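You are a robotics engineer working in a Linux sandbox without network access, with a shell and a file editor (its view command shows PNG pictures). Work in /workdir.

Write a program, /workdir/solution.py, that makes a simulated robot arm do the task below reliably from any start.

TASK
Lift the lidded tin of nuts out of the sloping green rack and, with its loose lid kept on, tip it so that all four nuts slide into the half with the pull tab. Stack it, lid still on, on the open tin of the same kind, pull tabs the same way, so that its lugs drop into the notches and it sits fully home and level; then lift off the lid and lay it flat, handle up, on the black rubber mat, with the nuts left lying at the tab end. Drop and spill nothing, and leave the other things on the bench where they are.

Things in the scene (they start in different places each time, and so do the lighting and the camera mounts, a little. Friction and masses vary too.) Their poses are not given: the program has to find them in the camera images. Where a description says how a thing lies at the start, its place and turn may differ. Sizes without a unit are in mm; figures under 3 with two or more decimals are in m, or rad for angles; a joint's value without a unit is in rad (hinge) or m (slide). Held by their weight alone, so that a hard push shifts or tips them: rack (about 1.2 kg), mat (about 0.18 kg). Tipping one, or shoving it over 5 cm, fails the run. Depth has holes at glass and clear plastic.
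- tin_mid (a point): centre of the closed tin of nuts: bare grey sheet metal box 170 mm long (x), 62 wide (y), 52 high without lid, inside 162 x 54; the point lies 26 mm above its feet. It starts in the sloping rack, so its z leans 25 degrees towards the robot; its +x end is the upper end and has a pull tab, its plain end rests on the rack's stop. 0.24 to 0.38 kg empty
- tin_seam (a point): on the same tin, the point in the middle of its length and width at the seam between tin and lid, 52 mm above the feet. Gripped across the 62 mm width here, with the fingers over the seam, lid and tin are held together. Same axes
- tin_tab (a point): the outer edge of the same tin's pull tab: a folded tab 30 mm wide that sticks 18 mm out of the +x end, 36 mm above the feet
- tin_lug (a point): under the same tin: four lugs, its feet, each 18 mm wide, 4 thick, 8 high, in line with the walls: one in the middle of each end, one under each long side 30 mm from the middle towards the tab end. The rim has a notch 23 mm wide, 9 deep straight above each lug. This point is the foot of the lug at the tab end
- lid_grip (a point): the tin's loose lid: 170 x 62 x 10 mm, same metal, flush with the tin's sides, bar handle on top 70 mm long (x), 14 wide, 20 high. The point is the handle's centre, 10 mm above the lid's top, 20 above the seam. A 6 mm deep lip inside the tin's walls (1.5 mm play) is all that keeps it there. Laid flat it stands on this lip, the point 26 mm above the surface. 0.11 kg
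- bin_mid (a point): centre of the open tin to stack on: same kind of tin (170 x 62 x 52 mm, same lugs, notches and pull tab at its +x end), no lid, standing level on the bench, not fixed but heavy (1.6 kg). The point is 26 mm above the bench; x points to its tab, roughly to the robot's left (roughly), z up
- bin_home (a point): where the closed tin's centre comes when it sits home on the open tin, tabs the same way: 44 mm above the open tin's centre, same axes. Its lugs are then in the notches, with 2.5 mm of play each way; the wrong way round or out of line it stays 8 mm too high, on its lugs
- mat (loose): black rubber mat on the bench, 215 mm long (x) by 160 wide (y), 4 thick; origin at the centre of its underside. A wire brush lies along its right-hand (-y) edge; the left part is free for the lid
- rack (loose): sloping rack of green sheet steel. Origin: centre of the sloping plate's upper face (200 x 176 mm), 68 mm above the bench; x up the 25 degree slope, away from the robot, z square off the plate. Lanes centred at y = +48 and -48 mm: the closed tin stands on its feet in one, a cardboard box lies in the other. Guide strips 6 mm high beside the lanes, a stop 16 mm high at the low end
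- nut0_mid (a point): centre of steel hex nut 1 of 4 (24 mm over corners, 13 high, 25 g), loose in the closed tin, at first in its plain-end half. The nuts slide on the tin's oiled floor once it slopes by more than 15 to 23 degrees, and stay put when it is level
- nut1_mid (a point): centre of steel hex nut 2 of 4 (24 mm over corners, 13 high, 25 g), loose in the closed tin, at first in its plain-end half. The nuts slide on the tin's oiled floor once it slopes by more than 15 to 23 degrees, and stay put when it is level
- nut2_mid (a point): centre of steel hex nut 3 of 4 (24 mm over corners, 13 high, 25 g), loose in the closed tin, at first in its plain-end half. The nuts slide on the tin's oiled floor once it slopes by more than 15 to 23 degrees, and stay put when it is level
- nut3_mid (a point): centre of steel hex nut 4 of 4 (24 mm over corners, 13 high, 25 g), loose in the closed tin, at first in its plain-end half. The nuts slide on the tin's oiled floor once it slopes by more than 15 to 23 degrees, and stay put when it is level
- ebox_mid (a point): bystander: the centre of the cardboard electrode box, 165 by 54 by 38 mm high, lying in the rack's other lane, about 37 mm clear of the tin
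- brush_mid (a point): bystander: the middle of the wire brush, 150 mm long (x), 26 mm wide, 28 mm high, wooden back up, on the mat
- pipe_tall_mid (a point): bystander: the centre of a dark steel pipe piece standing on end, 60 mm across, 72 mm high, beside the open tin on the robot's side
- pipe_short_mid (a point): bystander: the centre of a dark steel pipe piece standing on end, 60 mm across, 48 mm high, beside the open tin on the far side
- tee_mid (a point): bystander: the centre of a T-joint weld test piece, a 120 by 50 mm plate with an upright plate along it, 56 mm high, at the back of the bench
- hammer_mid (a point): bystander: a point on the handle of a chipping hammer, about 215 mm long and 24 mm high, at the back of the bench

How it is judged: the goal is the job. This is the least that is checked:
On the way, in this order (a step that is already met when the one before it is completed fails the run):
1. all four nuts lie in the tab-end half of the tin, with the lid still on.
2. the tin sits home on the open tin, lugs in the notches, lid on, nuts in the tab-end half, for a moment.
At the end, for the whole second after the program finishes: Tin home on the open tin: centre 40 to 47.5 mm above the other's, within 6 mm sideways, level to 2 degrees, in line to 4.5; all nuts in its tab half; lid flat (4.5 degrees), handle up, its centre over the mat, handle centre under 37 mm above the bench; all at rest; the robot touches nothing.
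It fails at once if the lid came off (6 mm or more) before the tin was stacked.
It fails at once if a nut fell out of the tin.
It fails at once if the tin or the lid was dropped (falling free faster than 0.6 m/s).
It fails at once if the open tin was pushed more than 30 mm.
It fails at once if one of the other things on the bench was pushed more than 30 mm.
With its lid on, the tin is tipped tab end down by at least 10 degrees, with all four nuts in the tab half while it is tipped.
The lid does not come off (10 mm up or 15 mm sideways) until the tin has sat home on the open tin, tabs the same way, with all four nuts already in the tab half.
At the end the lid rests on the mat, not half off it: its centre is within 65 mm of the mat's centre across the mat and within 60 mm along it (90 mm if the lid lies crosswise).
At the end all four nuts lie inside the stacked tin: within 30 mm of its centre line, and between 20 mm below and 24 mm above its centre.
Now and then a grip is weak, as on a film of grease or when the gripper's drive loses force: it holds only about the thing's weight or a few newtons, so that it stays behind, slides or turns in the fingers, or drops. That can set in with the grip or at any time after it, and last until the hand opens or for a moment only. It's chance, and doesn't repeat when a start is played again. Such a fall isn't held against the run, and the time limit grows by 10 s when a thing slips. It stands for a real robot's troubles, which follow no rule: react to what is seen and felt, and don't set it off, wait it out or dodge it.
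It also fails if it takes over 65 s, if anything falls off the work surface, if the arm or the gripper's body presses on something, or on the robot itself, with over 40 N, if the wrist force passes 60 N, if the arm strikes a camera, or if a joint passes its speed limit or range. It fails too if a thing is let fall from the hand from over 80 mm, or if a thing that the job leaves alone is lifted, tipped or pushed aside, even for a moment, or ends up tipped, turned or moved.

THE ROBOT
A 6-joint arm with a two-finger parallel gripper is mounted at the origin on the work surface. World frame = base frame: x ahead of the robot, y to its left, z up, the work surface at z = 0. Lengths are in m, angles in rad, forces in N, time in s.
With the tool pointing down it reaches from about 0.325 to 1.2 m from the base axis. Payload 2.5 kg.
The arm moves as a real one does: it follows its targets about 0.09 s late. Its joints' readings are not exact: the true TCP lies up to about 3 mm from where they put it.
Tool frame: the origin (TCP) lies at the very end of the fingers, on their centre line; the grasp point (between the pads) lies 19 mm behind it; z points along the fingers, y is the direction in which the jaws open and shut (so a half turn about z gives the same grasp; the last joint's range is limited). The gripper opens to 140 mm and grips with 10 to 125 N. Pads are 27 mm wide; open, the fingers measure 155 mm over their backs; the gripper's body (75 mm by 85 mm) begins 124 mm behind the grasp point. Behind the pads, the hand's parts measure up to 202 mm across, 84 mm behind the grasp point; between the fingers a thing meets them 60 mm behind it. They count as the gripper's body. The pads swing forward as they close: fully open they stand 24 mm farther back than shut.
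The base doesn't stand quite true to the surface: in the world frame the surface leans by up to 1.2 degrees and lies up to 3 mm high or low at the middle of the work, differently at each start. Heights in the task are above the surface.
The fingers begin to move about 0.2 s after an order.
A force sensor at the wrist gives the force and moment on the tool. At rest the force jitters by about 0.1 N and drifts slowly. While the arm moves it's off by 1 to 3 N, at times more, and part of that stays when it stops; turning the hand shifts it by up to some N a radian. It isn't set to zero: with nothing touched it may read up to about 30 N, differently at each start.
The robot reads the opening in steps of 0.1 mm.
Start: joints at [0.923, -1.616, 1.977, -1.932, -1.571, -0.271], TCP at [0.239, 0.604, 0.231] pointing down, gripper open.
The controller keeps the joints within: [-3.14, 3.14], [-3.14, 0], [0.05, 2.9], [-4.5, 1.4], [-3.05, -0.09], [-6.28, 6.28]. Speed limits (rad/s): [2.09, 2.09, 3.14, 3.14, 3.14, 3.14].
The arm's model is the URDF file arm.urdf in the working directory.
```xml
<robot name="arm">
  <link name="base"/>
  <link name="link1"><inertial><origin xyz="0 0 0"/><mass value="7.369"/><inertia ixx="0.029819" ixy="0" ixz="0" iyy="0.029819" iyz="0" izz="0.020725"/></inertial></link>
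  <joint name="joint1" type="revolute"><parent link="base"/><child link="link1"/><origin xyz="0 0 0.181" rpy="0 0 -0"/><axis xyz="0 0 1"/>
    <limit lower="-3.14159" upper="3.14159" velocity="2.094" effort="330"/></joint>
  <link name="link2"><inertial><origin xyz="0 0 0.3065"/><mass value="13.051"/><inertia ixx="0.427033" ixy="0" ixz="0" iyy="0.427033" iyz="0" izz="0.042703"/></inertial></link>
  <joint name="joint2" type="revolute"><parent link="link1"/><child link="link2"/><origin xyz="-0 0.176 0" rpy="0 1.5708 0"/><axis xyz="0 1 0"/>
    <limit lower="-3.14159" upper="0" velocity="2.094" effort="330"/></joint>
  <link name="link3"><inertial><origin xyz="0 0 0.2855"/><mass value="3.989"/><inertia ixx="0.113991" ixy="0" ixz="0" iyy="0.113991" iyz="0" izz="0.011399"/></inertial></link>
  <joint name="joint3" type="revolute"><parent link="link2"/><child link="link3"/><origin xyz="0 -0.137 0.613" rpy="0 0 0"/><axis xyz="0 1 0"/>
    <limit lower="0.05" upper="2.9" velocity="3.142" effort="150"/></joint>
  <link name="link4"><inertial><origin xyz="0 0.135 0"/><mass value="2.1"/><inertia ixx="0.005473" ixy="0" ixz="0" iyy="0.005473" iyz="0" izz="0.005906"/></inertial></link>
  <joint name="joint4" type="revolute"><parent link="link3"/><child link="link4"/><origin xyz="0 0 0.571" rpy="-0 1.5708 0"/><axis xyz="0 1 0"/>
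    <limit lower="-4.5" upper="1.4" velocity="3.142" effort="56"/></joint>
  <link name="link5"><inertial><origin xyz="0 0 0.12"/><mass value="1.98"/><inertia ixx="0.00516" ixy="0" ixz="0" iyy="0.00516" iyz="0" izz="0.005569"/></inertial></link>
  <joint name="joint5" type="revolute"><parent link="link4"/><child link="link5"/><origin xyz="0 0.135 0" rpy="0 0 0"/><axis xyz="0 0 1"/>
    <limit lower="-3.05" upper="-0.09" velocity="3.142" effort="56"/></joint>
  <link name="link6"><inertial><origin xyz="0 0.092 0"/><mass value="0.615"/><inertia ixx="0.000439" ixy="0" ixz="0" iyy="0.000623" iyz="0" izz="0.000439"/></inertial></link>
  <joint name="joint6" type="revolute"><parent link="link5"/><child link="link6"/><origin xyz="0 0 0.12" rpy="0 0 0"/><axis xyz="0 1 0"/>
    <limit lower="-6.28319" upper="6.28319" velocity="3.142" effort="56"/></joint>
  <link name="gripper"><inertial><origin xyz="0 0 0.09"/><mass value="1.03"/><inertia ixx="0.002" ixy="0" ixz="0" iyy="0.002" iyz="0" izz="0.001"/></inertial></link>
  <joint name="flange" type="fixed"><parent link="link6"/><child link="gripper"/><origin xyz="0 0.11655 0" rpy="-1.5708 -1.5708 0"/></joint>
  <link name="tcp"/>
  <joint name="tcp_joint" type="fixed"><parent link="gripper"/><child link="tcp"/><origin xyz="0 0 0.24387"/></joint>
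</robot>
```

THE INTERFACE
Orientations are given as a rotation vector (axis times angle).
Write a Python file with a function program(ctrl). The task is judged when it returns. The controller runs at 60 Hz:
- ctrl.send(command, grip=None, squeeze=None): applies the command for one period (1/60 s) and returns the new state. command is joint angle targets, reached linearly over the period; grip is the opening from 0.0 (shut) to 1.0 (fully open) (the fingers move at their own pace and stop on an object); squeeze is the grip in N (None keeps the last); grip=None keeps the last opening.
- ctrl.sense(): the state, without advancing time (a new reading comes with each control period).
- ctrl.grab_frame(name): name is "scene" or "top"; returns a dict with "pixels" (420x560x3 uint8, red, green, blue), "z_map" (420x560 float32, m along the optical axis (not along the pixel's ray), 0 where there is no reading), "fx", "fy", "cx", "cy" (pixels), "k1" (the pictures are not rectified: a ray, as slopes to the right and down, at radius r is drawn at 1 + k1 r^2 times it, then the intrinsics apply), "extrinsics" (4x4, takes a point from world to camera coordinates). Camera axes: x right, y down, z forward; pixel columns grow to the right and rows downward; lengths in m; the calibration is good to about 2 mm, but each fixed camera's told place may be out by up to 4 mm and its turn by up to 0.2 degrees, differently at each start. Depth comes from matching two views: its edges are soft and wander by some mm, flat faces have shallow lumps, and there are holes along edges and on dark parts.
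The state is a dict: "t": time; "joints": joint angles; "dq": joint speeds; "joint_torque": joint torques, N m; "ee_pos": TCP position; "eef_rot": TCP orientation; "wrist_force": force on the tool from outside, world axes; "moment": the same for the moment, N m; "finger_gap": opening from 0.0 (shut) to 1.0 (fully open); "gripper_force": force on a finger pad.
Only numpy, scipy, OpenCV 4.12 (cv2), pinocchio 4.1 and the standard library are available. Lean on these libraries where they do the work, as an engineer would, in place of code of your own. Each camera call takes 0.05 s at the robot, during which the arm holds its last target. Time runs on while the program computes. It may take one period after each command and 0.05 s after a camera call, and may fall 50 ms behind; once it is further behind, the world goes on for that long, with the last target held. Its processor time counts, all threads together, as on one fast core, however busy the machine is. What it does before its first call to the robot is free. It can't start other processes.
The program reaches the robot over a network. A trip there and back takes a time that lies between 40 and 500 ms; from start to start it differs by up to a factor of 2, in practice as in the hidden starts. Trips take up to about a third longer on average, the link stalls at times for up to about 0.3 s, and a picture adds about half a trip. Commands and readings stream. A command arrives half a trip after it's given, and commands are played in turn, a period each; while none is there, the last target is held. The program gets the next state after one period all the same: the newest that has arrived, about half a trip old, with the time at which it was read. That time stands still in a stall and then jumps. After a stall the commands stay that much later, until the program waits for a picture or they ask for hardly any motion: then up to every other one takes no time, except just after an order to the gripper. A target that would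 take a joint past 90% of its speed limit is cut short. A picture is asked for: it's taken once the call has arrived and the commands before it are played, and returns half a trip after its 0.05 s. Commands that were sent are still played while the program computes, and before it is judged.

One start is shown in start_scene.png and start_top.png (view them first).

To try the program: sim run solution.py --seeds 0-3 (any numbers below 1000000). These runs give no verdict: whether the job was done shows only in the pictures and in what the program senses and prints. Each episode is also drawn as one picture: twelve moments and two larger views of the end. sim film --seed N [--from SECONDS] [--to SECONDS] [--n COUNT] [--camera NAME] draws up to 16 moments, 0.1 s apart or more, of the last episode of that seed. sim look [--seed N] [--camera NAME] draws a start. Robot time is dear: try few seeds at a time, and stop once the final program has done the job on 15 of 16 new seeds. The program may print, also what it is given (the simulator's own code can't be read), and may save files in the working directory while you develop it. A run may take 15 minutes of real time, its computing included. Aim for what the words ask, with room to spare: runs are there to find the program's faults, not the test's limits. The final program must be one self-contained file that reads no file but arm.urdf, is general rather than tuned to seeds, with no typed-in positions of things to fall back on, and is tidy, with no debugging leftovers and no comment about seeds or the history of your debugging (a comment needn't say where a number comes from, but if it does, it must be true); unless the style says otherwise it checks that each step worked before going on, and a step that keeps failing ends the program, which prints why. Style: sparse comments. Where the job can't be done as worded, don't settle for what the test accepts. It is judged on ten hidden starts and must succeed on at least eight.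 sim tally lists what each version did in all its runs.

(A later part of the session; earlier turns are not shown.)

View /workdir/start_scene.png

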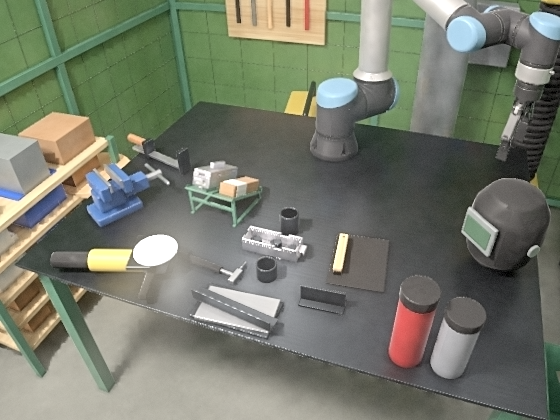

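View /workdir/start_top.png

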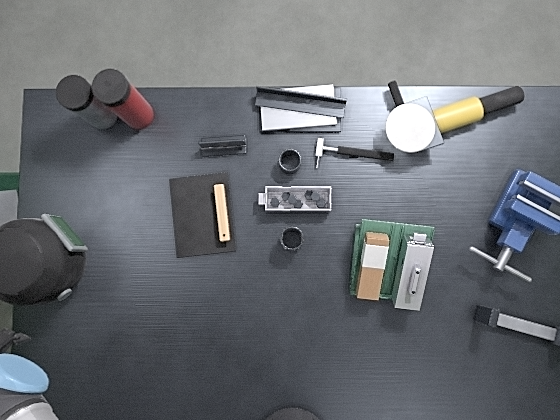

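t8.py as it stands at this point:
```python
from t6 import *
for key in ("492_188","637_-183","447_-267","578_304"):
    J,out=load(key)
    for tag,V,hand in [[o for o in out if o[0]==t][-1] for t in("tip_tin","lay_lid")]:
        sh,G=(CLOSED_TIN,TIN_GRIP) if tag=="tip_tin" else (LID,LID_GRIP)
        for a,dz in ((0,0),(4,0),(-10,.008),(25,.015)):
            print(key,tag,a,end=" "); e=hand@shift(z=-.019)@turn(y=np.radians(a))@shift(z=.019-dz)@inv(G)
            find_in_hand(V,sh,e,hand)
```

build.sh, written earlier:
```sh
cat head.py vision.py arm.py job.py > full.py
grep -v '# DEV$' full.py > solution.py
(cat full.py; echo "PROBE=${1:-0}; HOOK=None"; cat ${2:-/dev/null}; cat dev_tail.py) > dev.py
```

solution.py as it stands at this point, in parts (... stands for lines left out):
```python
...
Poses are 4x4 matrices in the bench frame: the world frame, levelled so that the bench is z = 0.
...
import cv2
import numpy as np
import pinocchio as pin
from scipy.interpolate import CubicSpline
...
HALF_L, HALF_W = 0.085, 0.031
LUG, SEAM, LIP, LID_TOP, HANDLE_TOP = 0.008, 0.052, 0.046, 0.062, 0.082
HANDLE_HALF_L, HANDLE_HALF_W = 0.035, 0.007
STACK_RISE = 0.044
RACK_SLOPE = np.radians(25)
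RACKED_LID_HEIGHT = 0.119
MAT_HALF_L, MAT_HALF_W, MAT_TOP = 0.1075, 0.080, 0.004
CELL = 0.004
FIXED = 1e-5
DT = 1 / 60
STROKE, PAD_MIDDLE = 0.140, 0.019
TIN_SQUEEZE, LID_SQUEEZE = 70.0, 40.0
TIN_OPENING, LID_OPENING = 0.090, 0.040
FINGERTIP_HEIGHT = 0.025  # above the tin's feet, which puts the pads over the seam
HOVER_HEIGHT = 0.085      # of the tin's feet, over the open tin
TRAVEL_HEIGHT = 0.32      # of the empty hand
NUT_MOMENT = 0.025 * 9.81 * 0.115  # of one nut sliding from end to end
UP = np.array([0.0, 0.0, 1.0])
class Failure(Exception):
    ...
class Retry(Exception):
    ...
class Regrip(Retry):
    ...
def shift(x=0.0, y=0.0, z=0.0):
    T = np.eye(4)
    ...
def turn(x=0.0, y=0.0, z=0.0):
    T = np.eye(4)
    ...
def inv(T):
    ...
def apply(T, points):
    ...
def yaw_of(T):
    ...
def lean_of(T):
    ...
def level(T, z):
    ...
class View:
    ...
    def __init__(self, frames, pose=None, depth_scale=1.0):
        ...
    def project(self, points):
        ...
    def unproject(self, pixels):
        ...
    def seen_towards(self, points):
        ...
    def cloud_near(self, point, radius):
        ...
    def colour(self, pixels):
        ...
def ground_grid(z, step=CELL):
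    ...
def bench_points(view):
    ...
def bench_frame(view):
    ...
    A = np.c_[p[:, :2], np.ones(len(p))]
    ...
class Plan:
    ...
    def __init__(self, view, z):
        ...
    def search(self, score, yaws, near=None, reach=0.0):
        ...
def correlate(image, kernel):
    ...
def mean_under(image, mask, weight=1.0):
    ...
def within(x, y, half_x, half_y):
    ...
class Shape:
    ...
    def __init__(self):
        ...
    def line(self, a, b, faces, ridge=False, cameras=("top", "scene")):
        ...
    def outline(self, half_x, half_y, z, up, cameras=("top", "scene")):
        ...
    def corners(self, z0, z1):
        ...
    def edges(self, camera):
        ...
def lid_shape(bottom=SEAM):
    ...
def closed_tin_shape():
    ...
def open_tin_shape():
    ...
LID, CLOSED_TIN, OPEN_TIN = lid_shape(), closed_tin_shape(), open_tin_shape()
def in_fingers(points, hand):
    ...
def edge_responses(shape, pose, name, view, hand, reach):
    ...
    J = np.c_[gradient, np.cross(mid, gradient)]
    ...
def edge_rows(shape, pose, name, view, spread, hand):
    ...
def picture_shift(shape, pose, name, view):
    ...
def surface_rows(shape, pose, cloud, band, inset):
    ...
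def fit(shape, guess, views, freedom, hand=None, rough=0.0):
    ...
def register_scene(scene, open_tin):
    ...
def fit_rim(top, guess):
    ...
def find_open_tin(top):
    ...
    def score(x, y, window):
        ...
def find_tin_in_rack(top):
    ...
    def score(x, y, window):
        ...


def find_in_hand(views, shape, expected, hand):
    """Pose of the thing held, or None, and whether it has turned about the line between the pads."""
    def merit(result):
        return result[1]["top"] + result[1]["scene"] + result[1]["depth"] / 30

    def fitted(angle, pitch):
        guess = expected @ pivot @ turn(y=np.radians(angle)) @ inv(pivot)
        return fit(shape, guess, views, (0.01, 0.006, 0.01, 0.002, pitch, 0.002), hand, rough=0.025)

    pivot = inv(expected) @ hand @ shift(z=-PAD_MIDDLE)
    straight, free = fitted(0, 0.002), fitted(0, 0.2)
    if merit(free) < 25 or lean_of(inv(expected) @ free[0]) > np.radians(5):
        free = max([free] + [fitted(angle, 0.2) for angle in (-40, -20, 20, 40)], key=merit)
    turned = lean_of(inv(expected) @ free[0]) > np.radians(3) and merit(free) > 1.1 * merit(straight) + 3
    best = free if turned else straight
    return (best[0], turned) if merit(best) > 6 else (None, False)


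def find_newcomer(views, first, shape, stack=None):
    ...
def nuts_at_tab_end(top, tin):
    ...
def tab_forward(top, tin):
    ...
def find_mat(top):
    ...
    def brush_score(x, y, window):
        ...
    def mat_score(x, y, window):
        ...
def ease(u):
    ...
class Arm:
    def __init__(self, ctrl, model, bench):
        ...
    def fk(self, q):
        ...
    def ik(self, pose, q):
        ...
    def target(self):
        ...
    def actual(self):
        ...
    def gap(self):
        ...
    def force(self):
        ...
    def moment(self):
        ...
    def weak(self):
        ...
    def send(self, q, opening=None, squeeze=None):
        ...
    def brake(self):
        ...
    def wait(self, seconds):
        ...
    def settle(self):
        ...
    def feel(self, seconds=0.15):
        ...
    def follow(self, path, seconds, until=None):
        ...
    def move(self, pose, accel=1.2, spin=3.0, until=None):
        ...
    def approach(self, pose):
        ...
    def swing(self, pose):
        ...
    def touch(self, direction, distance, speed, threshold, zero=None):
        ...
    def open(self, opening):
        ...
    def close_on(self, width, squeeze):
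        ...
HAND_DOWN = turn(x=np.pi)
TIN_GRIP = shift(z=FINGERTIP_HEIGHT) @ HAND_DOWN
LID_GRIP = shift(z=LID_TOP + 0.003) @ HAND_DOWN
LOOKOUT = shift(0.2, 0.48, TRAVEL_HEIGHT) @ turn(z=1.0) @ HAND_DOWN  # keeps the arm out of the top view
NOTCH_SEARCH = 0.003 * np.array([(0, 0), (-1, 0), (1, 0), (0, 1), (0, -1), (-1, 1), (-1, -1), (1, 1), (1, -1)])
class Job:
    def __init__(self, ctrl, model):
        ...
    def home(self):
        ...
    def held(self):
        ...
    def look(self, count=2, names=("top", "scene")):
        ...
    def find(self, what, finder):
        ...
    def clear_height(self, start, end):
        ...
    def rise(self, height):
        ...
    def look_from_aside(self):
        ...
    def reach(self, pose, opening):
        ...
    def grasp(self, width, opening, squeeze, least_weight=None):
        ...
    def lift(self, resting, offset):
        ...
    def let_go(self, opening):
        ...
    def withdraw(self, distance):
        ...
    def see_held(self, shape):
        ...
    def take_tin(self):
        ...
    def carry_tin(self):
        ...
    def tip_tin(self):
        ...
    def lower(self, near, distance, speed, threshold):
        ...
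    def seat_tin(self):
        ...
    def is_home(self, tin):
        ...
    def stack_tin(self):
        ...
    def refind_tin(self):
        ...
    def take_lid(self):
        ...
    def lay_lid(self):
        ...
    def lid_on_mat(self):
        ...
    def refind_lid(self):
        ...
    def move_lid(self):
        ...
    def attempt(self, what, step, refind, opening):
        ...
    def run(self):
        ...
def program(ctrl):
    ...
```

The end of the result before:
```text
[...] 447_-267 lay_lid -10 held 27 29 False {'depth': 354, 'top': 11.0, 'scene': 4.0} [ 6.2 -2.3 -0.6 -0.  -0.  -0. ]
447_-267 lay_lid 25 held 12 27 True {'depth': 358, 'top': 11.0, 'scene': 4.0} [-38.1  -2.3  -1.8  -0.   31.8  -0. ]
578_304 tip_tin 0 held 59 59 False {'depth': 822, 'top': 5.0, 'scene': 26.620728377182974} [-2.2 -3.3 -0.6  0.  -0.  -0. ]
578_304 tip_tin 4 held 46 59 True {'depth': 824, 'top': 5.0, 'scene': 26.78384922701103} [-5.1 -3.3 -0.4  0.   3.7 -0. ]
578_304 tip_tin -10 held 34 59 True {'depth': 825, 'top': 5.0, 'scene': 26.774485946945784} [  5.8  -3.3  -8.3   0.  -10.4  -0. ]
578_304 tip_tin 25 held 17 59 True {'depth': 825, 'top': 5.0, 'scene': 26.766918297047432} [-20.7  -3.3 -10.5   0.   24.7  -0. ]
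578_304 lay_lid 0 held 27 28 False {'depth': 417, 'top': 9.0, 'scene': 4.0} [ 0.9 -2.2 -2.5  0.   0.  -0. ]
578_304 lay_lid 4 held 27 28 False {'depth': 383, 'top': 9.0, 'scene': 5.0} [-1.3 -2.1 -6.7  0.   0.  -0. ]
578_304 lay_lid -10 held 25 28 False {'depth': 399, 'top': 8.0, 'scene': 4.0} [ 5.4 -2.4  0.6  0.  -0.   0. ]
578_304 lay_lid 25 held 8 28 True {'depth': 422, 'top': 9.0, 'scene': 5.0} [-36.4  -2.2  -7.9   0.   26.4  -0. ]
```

```bash
cd /workdir; python - <<'E'
def rep(a,b):
    global s
    assert a in s,a
    s=s.replace(a,b)
s=open("vision.py").read()
rep('''    def fitted(angle, pitch):''','''    def fitted(angle, pitch, rough):''')
rep("hand, rough=0.025)","hand, rough)")
rep('''    straight, free = fitted(0, 0.002), fitted(0, 0.2)
    if merit(free) < 25 or lean_of(inv(expected) @ free[0]) > np.radians(5):
        free = max([free] + [fitted(angle, 0.2) for angle in (-40, -20, 20, 40)], key=merit)
''','''    straight = max((fitted(0, 0.002, rough) for rough in (0.012, 0.025)), key=merit)
    angles = (0,) if merit(straight) > 50 else (0, -12, 12, -25, 25, -40, 40)
    free = max((fitted(angle, 0.2, 0.016) for angle in angles), key=merit)
''')
open("vision.py","w").write(s)
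E
sh build.sh; python t8.py | grep tip_tin| cut -c1-190; cat solution.py; awk 'length>120' solution.py
```

```text
492_188 tip_tin 0 held 61 60 False {'depth': 915, 'top': 9.0, 'scene': 21.359935543357317} [ 3.1  2.3  0.   0.  -0.   0. ]
492_188 tip_tin 4 held 52 61 True {'depth': 913, 'top': 10.0, 'scene': 20.531966876958773} [ 0.3  2.4 -0.6  0.   3.2  0. ]
492_188 tip_tin -10 held 42 61 True {'depth': 919, 'top': 10.0, 'scene': 20.517288431756636} [ 11.1   2.4  -7.2   0.  -10.8  -0. ]
492_188 tip_tin 25 held 18 61 True {'depth': 918, 'top': 10.703403715298537, 'scene': 19.52085002052051} [-15.8   2.4 -12.7   0.   24.2   0. ]
637_-183 tip_tin 0 held 52 51 False {'depth': 756, 'top': 10.0, 'scene': 17.229941888555313} [ 2.   5.8 -4.2  0.  -0.   0. ]
637_-183 tip_tin 4 held 40 51 True {'depth': 763, 'top': 10.0, 'scene': 15.593377555467598} [-0.8  5.6 -4.   0.   3.4  0. ]
637_-183 tip_tin -10 held 35 44 True {'depth': 714, 'top': 8.078468962829655, 'scene': 11.717329078702083} [12.5  4.8 -6.9  0.  -8.  -0. ]
637_-183 tip_tin 25 held 22 38 True {'depth': 671, 'top': 9.0, 'scene': 6.703732913325842} [-11.7   5.4 -12.2  -0.   19.9  -0. ]
447_-267 tip_tin 0 held 67 70 False {'depth': 1073, 'top': 12.0, 'scene': 19.607759080593436} [ 1.5  3.3 -0.2  0.  -0.   0. ]
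447_-267 tip_tin 4 held 55 70 True {'depth': 1076, 'top': 12.0, 'scene': 22.141094421050482} [-1.   3.3  0.1  0.   3.5  0. ]
447_-267 tip_tin -10 held 46 70 True {'depth': 1077, 'top': 12.0, 'scene': 22.175105421281206} [  9.7   3.3  -6.8   0.  -10.5   0. ]
447_-267 tip_tin 25 held 38 70 True {'depth': 1076, 'top': 12.0, 'scene': 22.188553596630246} [-16.6   3.3 -11.6   0.   24.5   0. ]
578_304 tip_tin 0 held 59 59 False {'depth': 820, 'top': 5.0, 'scene': 26.810976390957595} [-2.2 -3.3 -0.6  0.  -0.  -0. ]
578_304 tip_tin 4 held 46 59 True {'depth': 822, 'top': 5.0, 'scene': 26.77530553953678} [-5.2 -3.2 -0.4  0.   3.6 -0. ]
578_304 tip_tin -10 held 37 59 True {'depth': 824, 'top': 5.0, 'scene': 26.78742947526235} [  5.7  -3.3  -8.3   0.  -10.3  -0. ]
578_304 tip_tin 25 held 21 59 True {'depth': 823, 'top': 5.0, 'scene': 26.777305884316718} [-20.8  -3.3 -10.5   0.   24.7  -0. ]
"""Tip the nuts in the lidded tin to its tab end, stack it on the open tin, lay the lid on the mat.

Poses are 4x4 matrices in the bench frame: the world frame, levelled so that the bench is z = 0.
A tin's frame lies between its feet, x towards the tab; the lid uses the frame of the tin it fits.
"""
import cv2
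import numpy as np
import pinocchio as pin
from scipy.interpolate import CubicSpline

cv2.setNumThreads(1)

HALF_L, HALF_W = 0.085, 0.031
LUG, SEAM, LIP, LID_TOP, HANDLE_TOP = 0.008, 0.052, 0.046, 0.062, 0.082
HANDLE_HALF_L, HANDLE_HALF_W = 0.035, 0.007
STACK_RISE = 0.044
RACK_SLOPE = np.radians(25)
RACKED_LID_HEIGHT = 0.119
MAT_HALF_L, MAT_HALF_W, MAT_TOP = 0.1075, 0.080, 0.004
CELL = 0.004
FIXED = 1e-5

DT = 1 / 60
STROKE, PAD_MIDDLE = 0.140, 0.019
TIN_SQUEEZE, LID_SQUEEZE = 70.0, 40.0
TIN_OPENING, LID_OPENING = 0.090, 0.040
FINGERTIP_HEIGHT = 0.025  # above the tin's feet, which puts the pads over the seam
HOVER_HEIGHT = 0.085      # of the tin's feet, over the open tin
TRAVEL_HEIGHT = 0.32      # of the empty hand
NUT_MOMENT = 0.025 * 9.81 * 0.115  # of one nut sliding from end to end
UP = np.array([0.0, 0.0, 1.0])


class Failure(Exception):
    """The job cannot go on."""


class Retry(Exception):
    """A step went wrong; the thing has to be let go, found and taken again."""


class Regrip(Retry):
    """As Retry, but the hand is already clear and the thing's place is known."""


def shift(x=0.0, y=0.0, z=0.0):
    T = np.eye(4)
    T[:3, 3] = x, y, z
    return T


def turn(x=0.0, y=0.0, z=0.0):
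    T = np.eye(4)
    T[:3, :3] = pin.exp3(np.array([x, y, z], float))
    return T


def inv(T):
    return np.linalg.inv(T)


def apply(T, points):
    return points @ T[:3, :3].T + T[:3, 3]


def yaw_of(T):
    return np.arctan2(T[1, 0], T[0, 0])


def lean_of(T):
    return np.arccos(np.clip(T[2, 2], -1, 1))


def level(T, z):
    return shift(T[0, 3], T[1, 3], z) @ turn(z=yaw_of(T))


# ---------------------------------------------------------------- vision

class View:
    """Frames of one camera, averaged."""

    def __init__(self, frames, pose=None, depth_scale=1.0):
        f = frames[0]
        self.focal = np.array([f["fx"], f["fy"]])
        self.centre = np.array([f["cx"], f["cy"]])
        self.k1 = f["k1"]
        self.pose = inv(f["extrinsics"]) if pose is None else pose
        self.rgb = sum(g["pixels"].astype(np.float32) for g in frames) / len(frames)
        count = sum((g["z_map"] > 0).astype(np.float32) for g in frames)
        self.depth = sum(g["z_map"] for g in frames) / np.maximum(count, 1) * np.float32(depth_scale)

    def project(self, points):
        """Pixels and depths of points."""
        p = apply(inv(self.pose), points)
        ray = p[..., :2] / p[..., 2:]
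        ray = ray * (1 + self.k1 * (ray ** 2).sum(-1, keepdims=True))
        return ray * self.focal + self.centre, p[..., 2]

    def unproject(self, pixels):
        """Points seen at whole pixels, and which of them have a depth."""
        u = np.clip(pixels[..., 0], 0, self.depth.shape[1] - 1)
        v = np.clip(pixels[..., 1], 0, self.depth.shape[0] - 1)
        ray = drawn = (np.stack([u, v], -1) - self.centre) / self.focal
        for _ in range(4):
            ray = drawn / (1 + self.k1 * (ray ** 2).sum(-1, keepdims=True))
        z = self.depth[v, u][..., None]
        return apply(self.pose, np.concatenate([ray * z, z], -1)), z[..., 0] > 0

    def seen_towards(self, points):
        return self.unproject(np.rint(self.project(points)[0]).astype(int))

    def cloud_near(self, point, radius):
        pixel, z = self.project(point)
        r = int(radius / z * self.focal[0])
        grid = np.mgrid[-r:r + 1, -r:r + 1].reshape(2, -1).T
        points, ok = self.unproject(grid + np.rint(pixel).astype(int))
        return points[ok]

    def colour(self, pixels):
        pixels = pixels.astype(np.float32)
        return cv2.remap(self.rgb, pixels[..., 0], pixels[..., 1], cv2.INTER_CUBIC,
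                         borderMode=cv2.BORDER_REPLICATE)


def ground_grid(z, step=CELL):
    """Points at height z over the area that the arm works in."""
    x, y = np.meshgrid(np.arange(0.2, 0.92, step), np.arange(-0.6, 0.6, step), indexing="ij")
    return np.stack([x, y, np.full_like(x, z)], -1)


def bench_points(view):
    points, ok = view.seen_towards(ground_grid(0.0, 0.008).reshape(-1, 3))
    return points[ok & (abs(points[:, 2]) < 0.03)]


def bench_frame(view):
    p = bench_points(view)
    A = np.c_[p[:, :2], np.ones(len(p))]
    keep = np.ones(len(p), bool)
    for band in (0.012, 0.007, 0.004, 0.004, 0.004):
        c = np.linalg.lstsq(A[keep], p[keep, 2], rcond=None)[0]
        keep = abs(A @ c - p[:, 2]) < band
    return shift(z=c[2]) @ turn(np.arctan(c[1]), -np.arctan(c[0]))


class Plan:
    """Height and colour of the work area, drawn on a grid at height z."""

    def __init__(self, view, z):
        self.grid = ground_grid(z)
        points, ok = view.seen_towards(self.grid)
        ok = ok.astype(np.float32)
        height = np.clip(points[..., 2], -0.01, 0.25).astype(np.float32) * ok
        filled = cv2.blur(height, (5, 5)) / np.maximum(cv2.blur(ok, (5, 5)), 1e-3)
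        self.height = np.where(ok > 0, height, filled)
        self.rgb = view.colour(view.project(self.grid)[0])

    def search(self, score, yaws, near=None, reach=0.0):
        """Best (value, pose) of score(x, y, window), x and y being a template's own coordinates."""
        window = np.s_[:, :]
        if near is not None:
            i, j = np.rint((near[:2] - self.grid[0, 0, :2]) / CELL).astype(int)
            r = int((reach + 0.13) / CELL)
            window = np.s_[max(i - r, 0):max(i + r, 0), max(j - r, 0):max(j + r, 0)]
        grid = self.grid[window]
        a, b = np.mgrid[-31:32, -31:32] * CELL
        best = -np.inf, None
        for yaw in yaws:
            c, s = np.cos(yaw), np.sin(yaw)
            value = score(c * a + s * b, c * b - s * a, window)
            if near is not None:
                value[np.linalg.norm(grid[..., :2] - near[:2], axis=-1) > reach] = -np.inf
            k = np.unravel_index(value.argmax(), value.shape)
            if value[k] > best[0]:
                best = value[k], shift(*grid[k][:2]) @ turn(z=yaw)
        return best


def correlate(image, kernel):
    return cv2.filter2D(image, -1, kernel.astype(np.float32), borderType=cv2.BORDER_REPLICATE)


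def mean_under(image, mask, weight=1.0):
    return correlate(image, mask * weight / mask.sum())


def within(x, y, half_x, half_y):
    return (abs(x) < half_x) & (abs(y) < half_y)


class Shape:
    """Short pieces of edge, and boxes (low corner, high corner) that make up a thing."""

    def __init__(self):
        self.boxes, self.pieces = [], []

    def line(self, a, b, faces, ridge=False, cameras=("top", "scene")):
        a, b = np.array(a, float), np.array(b, float)
        n = max(1, round(np.linalg.norm(b - a) / 0.014))
        for k in range(n):
            self.pieces.append((a + (b - a) * (k + 0.5) / n, (b - a) / n, faces, ridge, cameras))

    def outline(self, half_x, half_y, z, up, cameras=("top", "scene")):
        for s in (-1, 1):
            self.line((-half_x + 0.004, s * half_y, z), (half_x - 0.004, s * half_y, z),
                      [(0, s, 0), (0, 0, up)], cameras=cameras)
            self.line((s * half_x, -half_y + 0.004, z), (s * half_x, half_y - 0.004, z),
                      [(s, 0, 0), (0, 0, up)], cameras=cameras)

    def corners(self, z0, z1):
        for sx in (-1, 1):
            for sy in (-1, 1):
                self.line((sx * HALF_L, sy * HALF_W, z0 + 0.004), (sx * HALF_L, sy * HALF_W, z1 - 0.004),
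                          [(sx, 0, 0), (0, sy, 0)], cameras=("scene",))

    def edges(self, camera):
        rows = [p[:4] for p in self.pieces if camera in p[4]]
        return [np.array(column) for column in zip(*rows)]


def lid_shape(bottom=SEAM):
    shape = Shape()
    shape.boxes = [((-HALF_L, -HALF_W, bottom), (HALF_L, HALF_W, LID_TOP)),
                   ((-HANDLE_HALF_L, -HANDLE_HALF_W, LID_TOP), (HANDLE_HALF_L, HANDLE_HALF_W, HANDLE_TOP))]
    shape.outline(HALF_L, HALF_W, LID_TOP, 1)
    return shape


def closed_tin_shape():
    shape = lid_shape(LUG)
    shape.outline(HALF_L, HALF_W, LUG, -1, ("scene",))
    shape.corners(LUG, LID_TOP)
    return shape


def open_tin_shape():
    """The rim between the notches shows as a bright ridge."""
    shape, up = Shape(), (0, 0, 1)
    x, y = HALF_L - 0.002, HALF_W - 0.002
    for s in (-1, 1):
        for x0, x1 in ((-0.079, 0.016), (0.044, 0.079)):
            shape.line((x0, s * y, SEAM), (x1, s * y, SEAM), [up, up], ridge=True)
            shape.line((x0, s * HALF_W, SEAM), (x1, s * HALF_W, SEAM), [(0, s, 0), up], cameras=("scene",))
        for y0, y1 in ((-0.026, -0.013), (0.013, 0.026)):
            shape.line((s * x, y0, SEAM), (s * x, y1, SEAM), [up, up], ridge=True)
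            shape.line((s * HALF_L, y0, SEAM), (s * HALF_L, y1, SEAM), [(s, 0, 0), up], cameras=("scene",))
    shape.outline(HALF_L, HALF_W, LUG, -1, ("scene",))
    shape.corners(LUG, SEAM)
    return shape


LID, CLOSED_TIN, OPEN_TIN = lid_shape(), closed_tin_shape(), open_tin_shape()


def in_fingers(points, hand):
    """Points in the slab that the fingers move in."""
    if hand is None:
        return np.zeros(len(points), bool)
    return abs(apply(inv(hand), points)[:, 0]) < 0.022


def edge_responses(shape, pose, name, view, hand, reach):
    """Edge strength across each visible piece of edge, up to reach pixels either way.

    Returns the pieces' motion in pixels per twist, their normals, the steps and the strengths.
    """
    mid, along, faces, ridge = shape.edges(name)
    world = apply(pose, mid)
    to_eye = apply(inv(pose), view.pose[:3, 3]) - mid
    facing = np.einsum("nfk,nk->nf", faces, to_eye / np.linalg.norm(to_eye, axis=1, keepdims=True))
    pixel, z = view.project(world)
    seen, ok = view.unproject(np.rint(pixel).astype(int)[:, None] + np.mgrid[-1:2, -1:2].reshape(2, -1).T)
    hidden = (ok & (apply(inv(view.pose), seen)[..., 2] < z[:, None] - 0.04)).any(1) | (ok.sum(1) < 3)
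    use = (facing.max(1) > 0.05) & ~hidden & ~in_fingers(world, hand)
    if name == "scene":
        use &= ridge | (facing.min(1) < 0.05)

    tangent = view.project(apply(pose, mid + along / 2))[0] - view.project(apply(pose, mid - along / 2))[0]
    normal = tangent[:, ::-1] * [1, -1] / np.linalg.norm(tangent, axis=1, keepdims=True)
    steps = np.arange(-reach - 1.5, reach + 1.6, 0.25)
    samples = (pixel[:, None, None] + np.linspace(-0.4, 0.4, 5)[:, None, None] * tangent[:, None, None]
               + steps[:, None] * normal[:, None, None])
    profile = view.colour(samples.reshape(-1, len(steps), 2)).reshape(len(mid), 5, len(steps), 3).mean(1)
    grey = profile.mean(2)
    slope = np.linalg.norm(profile[:, 9:-3] - profile[:, 3:-9], axis=2) / np.sqrt(3)
    crest = grey[:, 6:-6] - (grey[:, :-12] + grey[:, 12:]) / 2
    gradient = np.stack([((view.project(apply(pose, mid + 1e-4 * e))[0] - pixel) * normal).sum(1) / 1e-4
                         for e in np.eye(3)], 1)
    J = np.c_[gradient, np.cross(mid, gradient)]
    return J[use], normal[use], steps[6:-6], np.where(ridge[:, None], crest, slope)[use]


def edge_rows(shape, pose, name, view, spread, hand):
    """For each visible piece of edge: its motion per twist, how far off it is in pixels, and a weight."""
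    J, _, steps, response = edge_responses(shape, pose, name, view, hand, 4.5)
    a, b, c = response[:, :-2], response[:, 1:-1], response[:, 2:]
    merit = np.where((b >= a) & (b > c), b, 0) * np.exp(-0.5 * (steps[1:-1] / spread) ** 2)
    n, k = np.arange(len(J)), merit.argmax(1)
    a, b, c = a[n, k], b[n, k], c[n, k]
    offset = steps[1:-1][k] + 0.125 * np.clip((c - a) / np.maximum(2 * b - a - c, 1e-6), -1, 1)
    return J, offset, np.clip((b - 6) / 30, 0, 1) * (merit[n, k] > 0)


def picture_shift(shape, pose, name, view):
    """The move across the line of sight that lays the most edges on edges in the picture."""
    _, normal, steps, response = edge_responses(shape, pose, name, view, None, 10)
    shifts = np.mgrid[-7:7.1:0.5, -7:7.1:0.5].reshape(2, -1).T
    k = np.rint((shifts @ normal.T - steps[0]) / 0.25).astype(int)
    votes = np.sqrt(response.clip(0, 80))[np.arange(len(normal)), k].sum(1)
    return view.pose[:3, :2] @ (shifts[votes.argmax()] / view.focal * view.project(pose[:3, 3])[1])


def surface_rows(shape, pose, cloud, band, inset):
    """For depth points near the shape: its surface's motion per twist, and how far off they are."""
    p = apply(inv(pose), cloud)
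    distance, normal = np.full(len(p), np.inf), np.zeros_like(p)
    clear = np.ones(len(p), bool)
    for index, (low, high) in enumerate(np.array(shape.boxes)):
        d = p - (low + high) / 2
        q = abs(d) - (high - low) / 2
        out = np.maximum(q, 0)
        length = np.linalg.norm(out, axis=1)
        n = np.where(length[:, None] > 0, out / np.maximum(length, 1e-9)[:, None], np.eye(3)[q.argmax(1)])
< truncated lines 341-683 >
...and gone >= distance:
                break
            # Staying just ahead of the readings keeps the force low when the link stalls.
            gone = min(gone + speed * DT, distance, max(gone, reached + 0.0007 + 0.16 * speed))
            self.send(self.ik(shift(*direction * gone) @ start, self.q))
        return False

    def open(self, opening):
        self.held_width = None
        self.send(self.q, opening)
        for _ in range(70):
            if abs(self.gap - opening) < 0.002:
                return
            self.send(self.q)

    def close_on(self, width, squeeze):
        """Close slowly; when one finger touches early, step aside so that the thing is not shoved."""
        self.squeeze = squeeze
        start, moment = self.target, self.moment
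        opening, aside, wanted = self.gap, 0.0, None
        while self.weak() and opening > width - 0.028:
            opening -= (0.08 if opening > width + 0.02 else 0.028) * DT
            push = self.moment[0] - moment[0]
            if wanted is None and abs(push) > 0.15:
                wanted = -np.sign(push) * np.clip((self.gap - width) / 2, 0, 0.012)
            aside += np.clip((wanted or 0.0) - aside, -0.04 * DT, 0.04 * DT)
            self.send(self.ik(start @ shift(y=aside), self.q), opening if opening > width - 0.006 else 0.0, squeeze)
        self.send(self.q, 0.0)
        self.wait(0.1)
        if abs(self.gap - width) > 0.005:
            raise Retry(f"the fingers closed to {self.gap * 1000:.0f} mm instead of {width * 1000:.0f}")
        self.held_width = width


# ---------------------------------------------------------------- the job

HAND_DOWN = turn(x=np.pi)
TIN_GRIP = shift(z=FINGERTIP_HEIGHT) @ HAND_DOWN
LID_GRIP = shift(z=LID_TOP + 0.003) @ HAND_DOWN
LOOKOUT = shift(0.2, 0.48, TRAVEL_HEIGHT) @ turn(z=1.0) @ HAND_DOWN  # keeps the arm out of the top view
NOTCH_SEARCH = 0.003 * np.array([(0, 0), (-1, 0), (1, 0), (0, 1), (0, -1), (-1, 1), (-1, -1), (1, 1), (1, -1)])


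class Job:
    def __init__(self, ctrl, model):
        self.ctrl = ctrl
        self.cameras = {"top": (None, 1.0), "scene": (None, 1.0)}
        views = self.look(3)
        top, scene = views["top"], views["scene"]
        bench = bench_frame(top)
        top.pose, scene.pose = inv(bench) @ top.pose, inv(bench) @ scene.pose
        self.cameras = {"top": (top.pose, 1.0), "scene": (scene.pose, 1.0)}
        self.first_view = top
        # Most of the bench height that the camera measures is its own error, so the arm takes only a part.
        middle = apply(bench, np.array([0.55, 0.0, 0.0]))[2]
        self.arm = Arm(ctrl, model, shift(z=-0.6 * middle) @ bench)
        self.open_tin = self.find("the open tin", find_open_tin)
        self.tin = self.find("the tin in the rack", find_tin_in_rack)
        self.mat = self.find("the mat", find_mat)
        self.cameras["scene"] = register_scene(scene, self.open_tin)
        points, ok = top.seen_towards(ground_grid(0.05).reshape(-1, 3))
        x, y, z = apply(inv(self.tin), points).T
        self.obstacles = points[ok & (points[:, 2] > 0.015)
                                & ~(within(x, y, HALF_L + 0.025, HALF_W + 0.012) & (z > 0.02))]
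        self.lid = self.last_top = None
        self.grip = TIN_GRIP       # the hand's pose in the frame of the thing held
        self.tipped = False
        self.nuts_at_start = True

    @property
    def home(self):
        return self.open_tin @ shift(z=STACK_RISE)

    @property
    def held(self):
        return self.arm.target @ inv(self.grip)

    def look(self, count=2, names=("top", "scene")):
        return {name: View([self.ctrl.grab_frame(name) for _ in range(count)], *self.cameras[name])
                for name in names}

    def find(self, what, finder):
        pose = finder(self.first_view)
        if pose is None:
            pose = finder(self.look(5, ("top",))["top"])
        if pose is None:
            raise Failure(f"cannot find {what}")
        return pose

    def clear_height(self, start, end):
        """Height at which a tin's underside clears everything between two poses."""
        a, way = start[:2, 3], end[:2, 3] - start[:2, 3]
        p = self.obstacles[:, :2] - a
        along = np.clip(p @ way / max(way @ way, 1e-9), 0, 1)
        z = self.obstacles[np.linalg.norm(p - along[:, None] * way, axis=1) < 0.12, 2]
        return np.sort(np.r_[np.zeros(3), z])[-3] + 0.028

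    def rise(self, height):
        here = self.arm.target
        if here[2, 3] < height - 0.005:
            self.arm.move(shift(z=height - here[2, 3]) @ here, accel=2.5)

    def look_from_aside(self):
        self.rise(TRAVEL_HEIGHT - 0.1)
        self.arm.swing(LOOKOUT)
        self.arm.settle()
        return self.look()

    def reach(self, pose, opening):
        arm = self.arm
        arm.send(arm.q, opening)
        if np.linalg.norm(arm.target[:2, 3] - pose[:2, 3]) > 0.04:
            self.rise(TRAVEL_HEIGHT)
            arm.swing(pose @ shift(z=-max(0.11, 0.22 - pose[2, 3])))
            arm.move(pose @ shift(z=-0.05), accel=2.0)
        arm.open(opening)
        arm.approach(pose)

    def grasp(self, width, opening, squeeze, least_weight=None):
        """Grip the thing between the fingers and lift it a little; grip again if the grip is weak."""
        arm = self.arm
        for _ in range(3):
            empty = arm.feel()[0]
            arm.close_on(width, squeeze)
            resting = arm.target
            # A sound grip carries a push on the support; a weak one slides.
            firm = not arm.weak() and arm.touch(resting[:3, 2], 0.002, 0.004, 9.0, empty)
            if firm:
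                arm.move(resting @ shift(z=-0.004))
                weight = (empty - arm.feel(0.1)[0])[2]
                if not arm.weak() and (least_weight is None or weight > least_weight):
                    return resting
            print("The grip is weak: gripping again.")
            arm.move(resting)
            self.let_go(opening)
        raise Retry("the grip stays weak")

    def lift(self, resting, offset):
        """Lift the thing clear of its seat; put it back if the gripper loses force meanwhile."""
        arm = self.arm
        if not arm.move(resting @ offset, accel=0.6, until=arm.weak):
            back = resting[:3, 3] - arm.target[:3, 3]
            distance = np.linalg.norm(back)
            arm.touch(back / distance, distance, 0.009, 8.0, arm.force)
            raise Retry("the gripper lost force")

    def let_go(self, opening):
        self.arm.settle()
        self.arm.open(opening)

    def withdraw(self, distance):
        self.arm.move(self.arm.target @ shift(z=-distance), accel=1.5)

    def see_held(self, shape):
        """Measure how the thing lies in the hand, as the cameras see it here. Returns whether it has turned."""
        self.arm.settle()
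        pose, turned = find_in_hand(self.look(), shape, self.held, self.arm.target)
        if pose is None:
            print("The cameras hardly show the thing in the hand: going on by feel.")
        else:
            self.grip = inv(pose) @ self.arm.target
        return turned

    def take_tin(self):
        self.grip = TIN_GRIP
        self.reach(self.tin @ self.grip, TIN_OPENING)
        resting = self.grasp(2 * HALF_W, TIN_OPENING, TIN_SQUEEZE, least_weight=2.8)
        off_the_stop = 0.007 * max(self.tin[2, 0], 0)
        self.lift(resting, shift(x=off_the_stop, z=-0.026))

    def carry_tin(self):
        start = self.held
        if np.linalg.norm(start[:2, 3] - self.open_tin[:2, 3]) > 0.03:
            height = max(self.clear_height(start, self.open_tin), HOVER_HEIGHT)
            self.arm.move(level(start, height) @ self.grip)
            self.arm.move(level(self.open_tin, height) @ self.grip, accel=1.0)
        self.arm.move(level(self.open_tin, HOVER_HEIGHT) @ self.grip)

    def tip_tin(self):
        """Tip until the wrist feels the nuts at the tab end; leave off if the grip gives way."""
        arm = self.arm
        self.tipped = False
        if self.see_held(CLOSED_TIN) or arm.weak():
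            return
        upright, before = arm.target, arm.feel(0.2)[1]
        counted, self.nuts_at_start = self.nuts_at_start, False
        moved = 0.0
        for angle in (33, 40, 45) if counted else (38,):
            if arm.move(shift(z=0.001 * angle) @ upright @ turn(y=-np.radians(angle)), spin=2.2, until=arm.weak):
                arm.wait(0.6)
            gave_way = arm.weak()
            arm.move(upright, spin=2.8)
            earlier, moved = moved, (before - arm.feel(0.2)[1])[1] / NUT_MOMENT
            if self.see_held(CLOSED_TIN) or gave_way:
                return
            if moved > 3.5 or (moved > 2.5 and moved - earlier < 0.3) or not counted:
                self.tipped = True
                return
        raise Failure("the wrist does not feel the nuts slide")

    def lower(self, near, distance, speed, threshold):
        """Move the thing held to a pose just above its seat, then creep down until it touches."""
        arm = self.arm
        zero = arm.feel(0.1)[0]
        arm.move(near @ self.grip, accel=0.3, until=lambda: (arm.force - zero)[2] > 6)
        arm.settle()
        if not arm.touch(-UP, distance, speed, threshold, zero):
            raise Retry("it met nothing on its way down")

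    def seat_tin(self):
        for x, y in NOTCH_SEARCH:
            self.lower(self.home @ shift(x, y, LUG + 0.003), LUG + 0.011, 0.007, 4.0)
            high = self.held[2, 3] - STACK_RISE
            if high < 0.65 * LUG:
                return
            if self.arm.weak() or high > LUG + 0.004:
                raise Retry("it has slid in the fingers")
            self.arm.move(shift(z=0.003) @ self.arm.target)
        self.arm.touch(-UP, 0.005, 0.005, 4.0)
        raise Retry("the lugs do not find the notches")

    def is_home(self, tin):
        ends = np.array([(-HALF_L, 0, SEAM), (HALF_L, 0, SEAM)])
        off = abs(apply(inv(self.home) @ tin, ends) - ends).max(0)
        return (off < (0.005, 0.005, 0.004)).all()

    def stack_tin(self):
        if self.tipped and self.is_home(self.tin):
            self.lid = self.tin
            return
        self.take_tin()
        self.carry_tin()
        self.tip_tin()
        self.seat_tin()
        self.let_go(TIN_OPENING - 0.005)
        between_fingers = level(self.arm.target @ shift(z=-PAD_MIDDLE), STACK_RISE)
        self.withdraw(0.085)
        self.arm.settle()
        tin, support = fit(CLOSED_TIN, self.home, self.look(), (0.005, 0.005, 0.005, 0.01, 0.03, 0.02),
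                           self.arm.target, rough=0.012)
        if support["top"] + support["scene"] < 7 or not self.is_home(tin):
            raise Retry("the tin does not sit home")
        self.tin = self.lid = between_fingers
        if not self.tipped:
            raise Regrip("the grip gave way before the nuts were tipped")

    def refind_tin(self):
        views = self.look_from_aside()
        tin = find_tin_in_rack(views["top"])
        if tin is None:
            tin = find_newcomer(views, self.first_view, CLOSED_TIN)
            if tin is None or tin[2, 3] < -0.015:
                raise Failure("the tin is not to be seen upright with its lid on")
            tin = tab_forward(views["top"], tin)
            self.nuts_at_start = False
        rim = fit_rim(views["top"], self.open_tin)
        if rim is not None and np.linalg.norm(tin[:2, 3] - rim[:2, 3]) > 0.12:
            self.open_tin = rim
        self.tin = tin

    def take_lid(self):
        arm = self.arm
        self.reach(self.lid @ shift(z=LID_TOP + 0.007) @ HAND_DOWN, LID_OPENING)
        if not arm.touch(arm.target[:3, 2], 0.018, 0.008, 3.0):
            raise Retry("the fingertips did not find the lid")
        arm.move(arm.target @ shift(z=-0.0045))
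        self.grip = LID_GRIP
        self.lift(self.grasp(2 * HANDLE_HALF_W, LID_OPENING - 0.008, LID_SQUEEZE), shift(z=-0.022))

    def lay_lid(self):
        arm = self.arm
        start, spot = self.held, self.mat @ shift(y=0.02, z=-LIP)
        if np.cos(yaw_of(start) - yaw_of(spot)) < -0.85:
            spot = spot @ turn(z=np.pi)
        height = max(self.clear_height(start, spot) - LIP, STACK_RISE + 0.02)
        if height > start[2, 3] + 0.002:
            arm.move(level(start, height) @ self.grip)
        arm.move(level(spot, height) @ self.grip)
        arm.move(spot @ shift(z=0.025) @ self.grip)
        if self.see_held(LID):
            arm.move(spot @ shift(z=0.025) @ self.grip)
        self.lower(spot @ shift(z=0.007), 0.025, 0.005, 2.5)
        self.let_go(LID_OPENING)
        self.withdraw(0.03)

    def lid_on_mat(self):
        off = inv(self.mat) @ self.lid @ shift(z=LIP)
        corners = apply(off, np.array([(x, y, 0) for x in (-HALF_L, HALF_L) for y in (-HALF_W, HALF_W)]))
        return (within(*corners.T[:2], MAT_HALF_L, MAT_HALF_W).all()
                and abs(off[2, 3]) < 0.005 and lean_of(off) < np.radians(8))

    def refind_lid(self):
        views = self.look_from_aside()
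        lid = find_newcomer(views, self.first_view, LID, self.home)
        if lid is None:
            raise Failure("the lid is not to be seen lying handle up")
        if np.cos(yaw_of(lid) - yaw_of(LOOKOUT)) < 0:
            lid = lid @ turn(z=np.pi)
        self.lid, self.last_top = lid, views["top"]

    def move_lid(self):
        if self.lid_on_mat():
            return
        self.take_lid()
        self.lay_lid()
        self.refind_lid()
        if not self.lid_on_mat():
            raise Regrip("the lid does not lie flat on the mat")

    def attempt(self, what, step, refind, opening):
        for tries_left in (3, 2, 1, 0):
            try:
                return step()
            except Retry as why:
                print(f"Could not {what}: {why}.")
                if not isinstance(why, Regrip):
                    self.let_go(opening)
                    self.withdraw(0.05)
                    if tries_left:
                        refind()
        raise Failure(f"could not {what} in four tries")

    def run(self):
        self.attempt("stack the tin", self.stack_tin, self.refind_tin, TIN_OPENING)
        self.attempt("lay the lid on the mat", self.move_lid, self.refind_lid, LID_OPENING)
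        tin = fit_rim(self.last_top, self.home)
        if tin is None or not self.is_home(tin):
            raise Failure("the tin no longer sits home")
        if not nuts_at_tab_end(self.last_top, tin):
            raise Failure("the nuts are not all seen at the tab end")
        print("Done: the tin is stacked, the nuts lie at the tab end, the lid is on the mat.")


def program(ctrl):
    model = pin.buildModelFromUrdf("arm.urdf")
    try:
        Job(ctrl, model).run()
    except Failure as why:
        print(f"Stopped: {why}.")
                if (q > self.model.lowerPositionLimit + 0.02).all() and (q < self.model.upperPositionLimit - 0.02).all():
```

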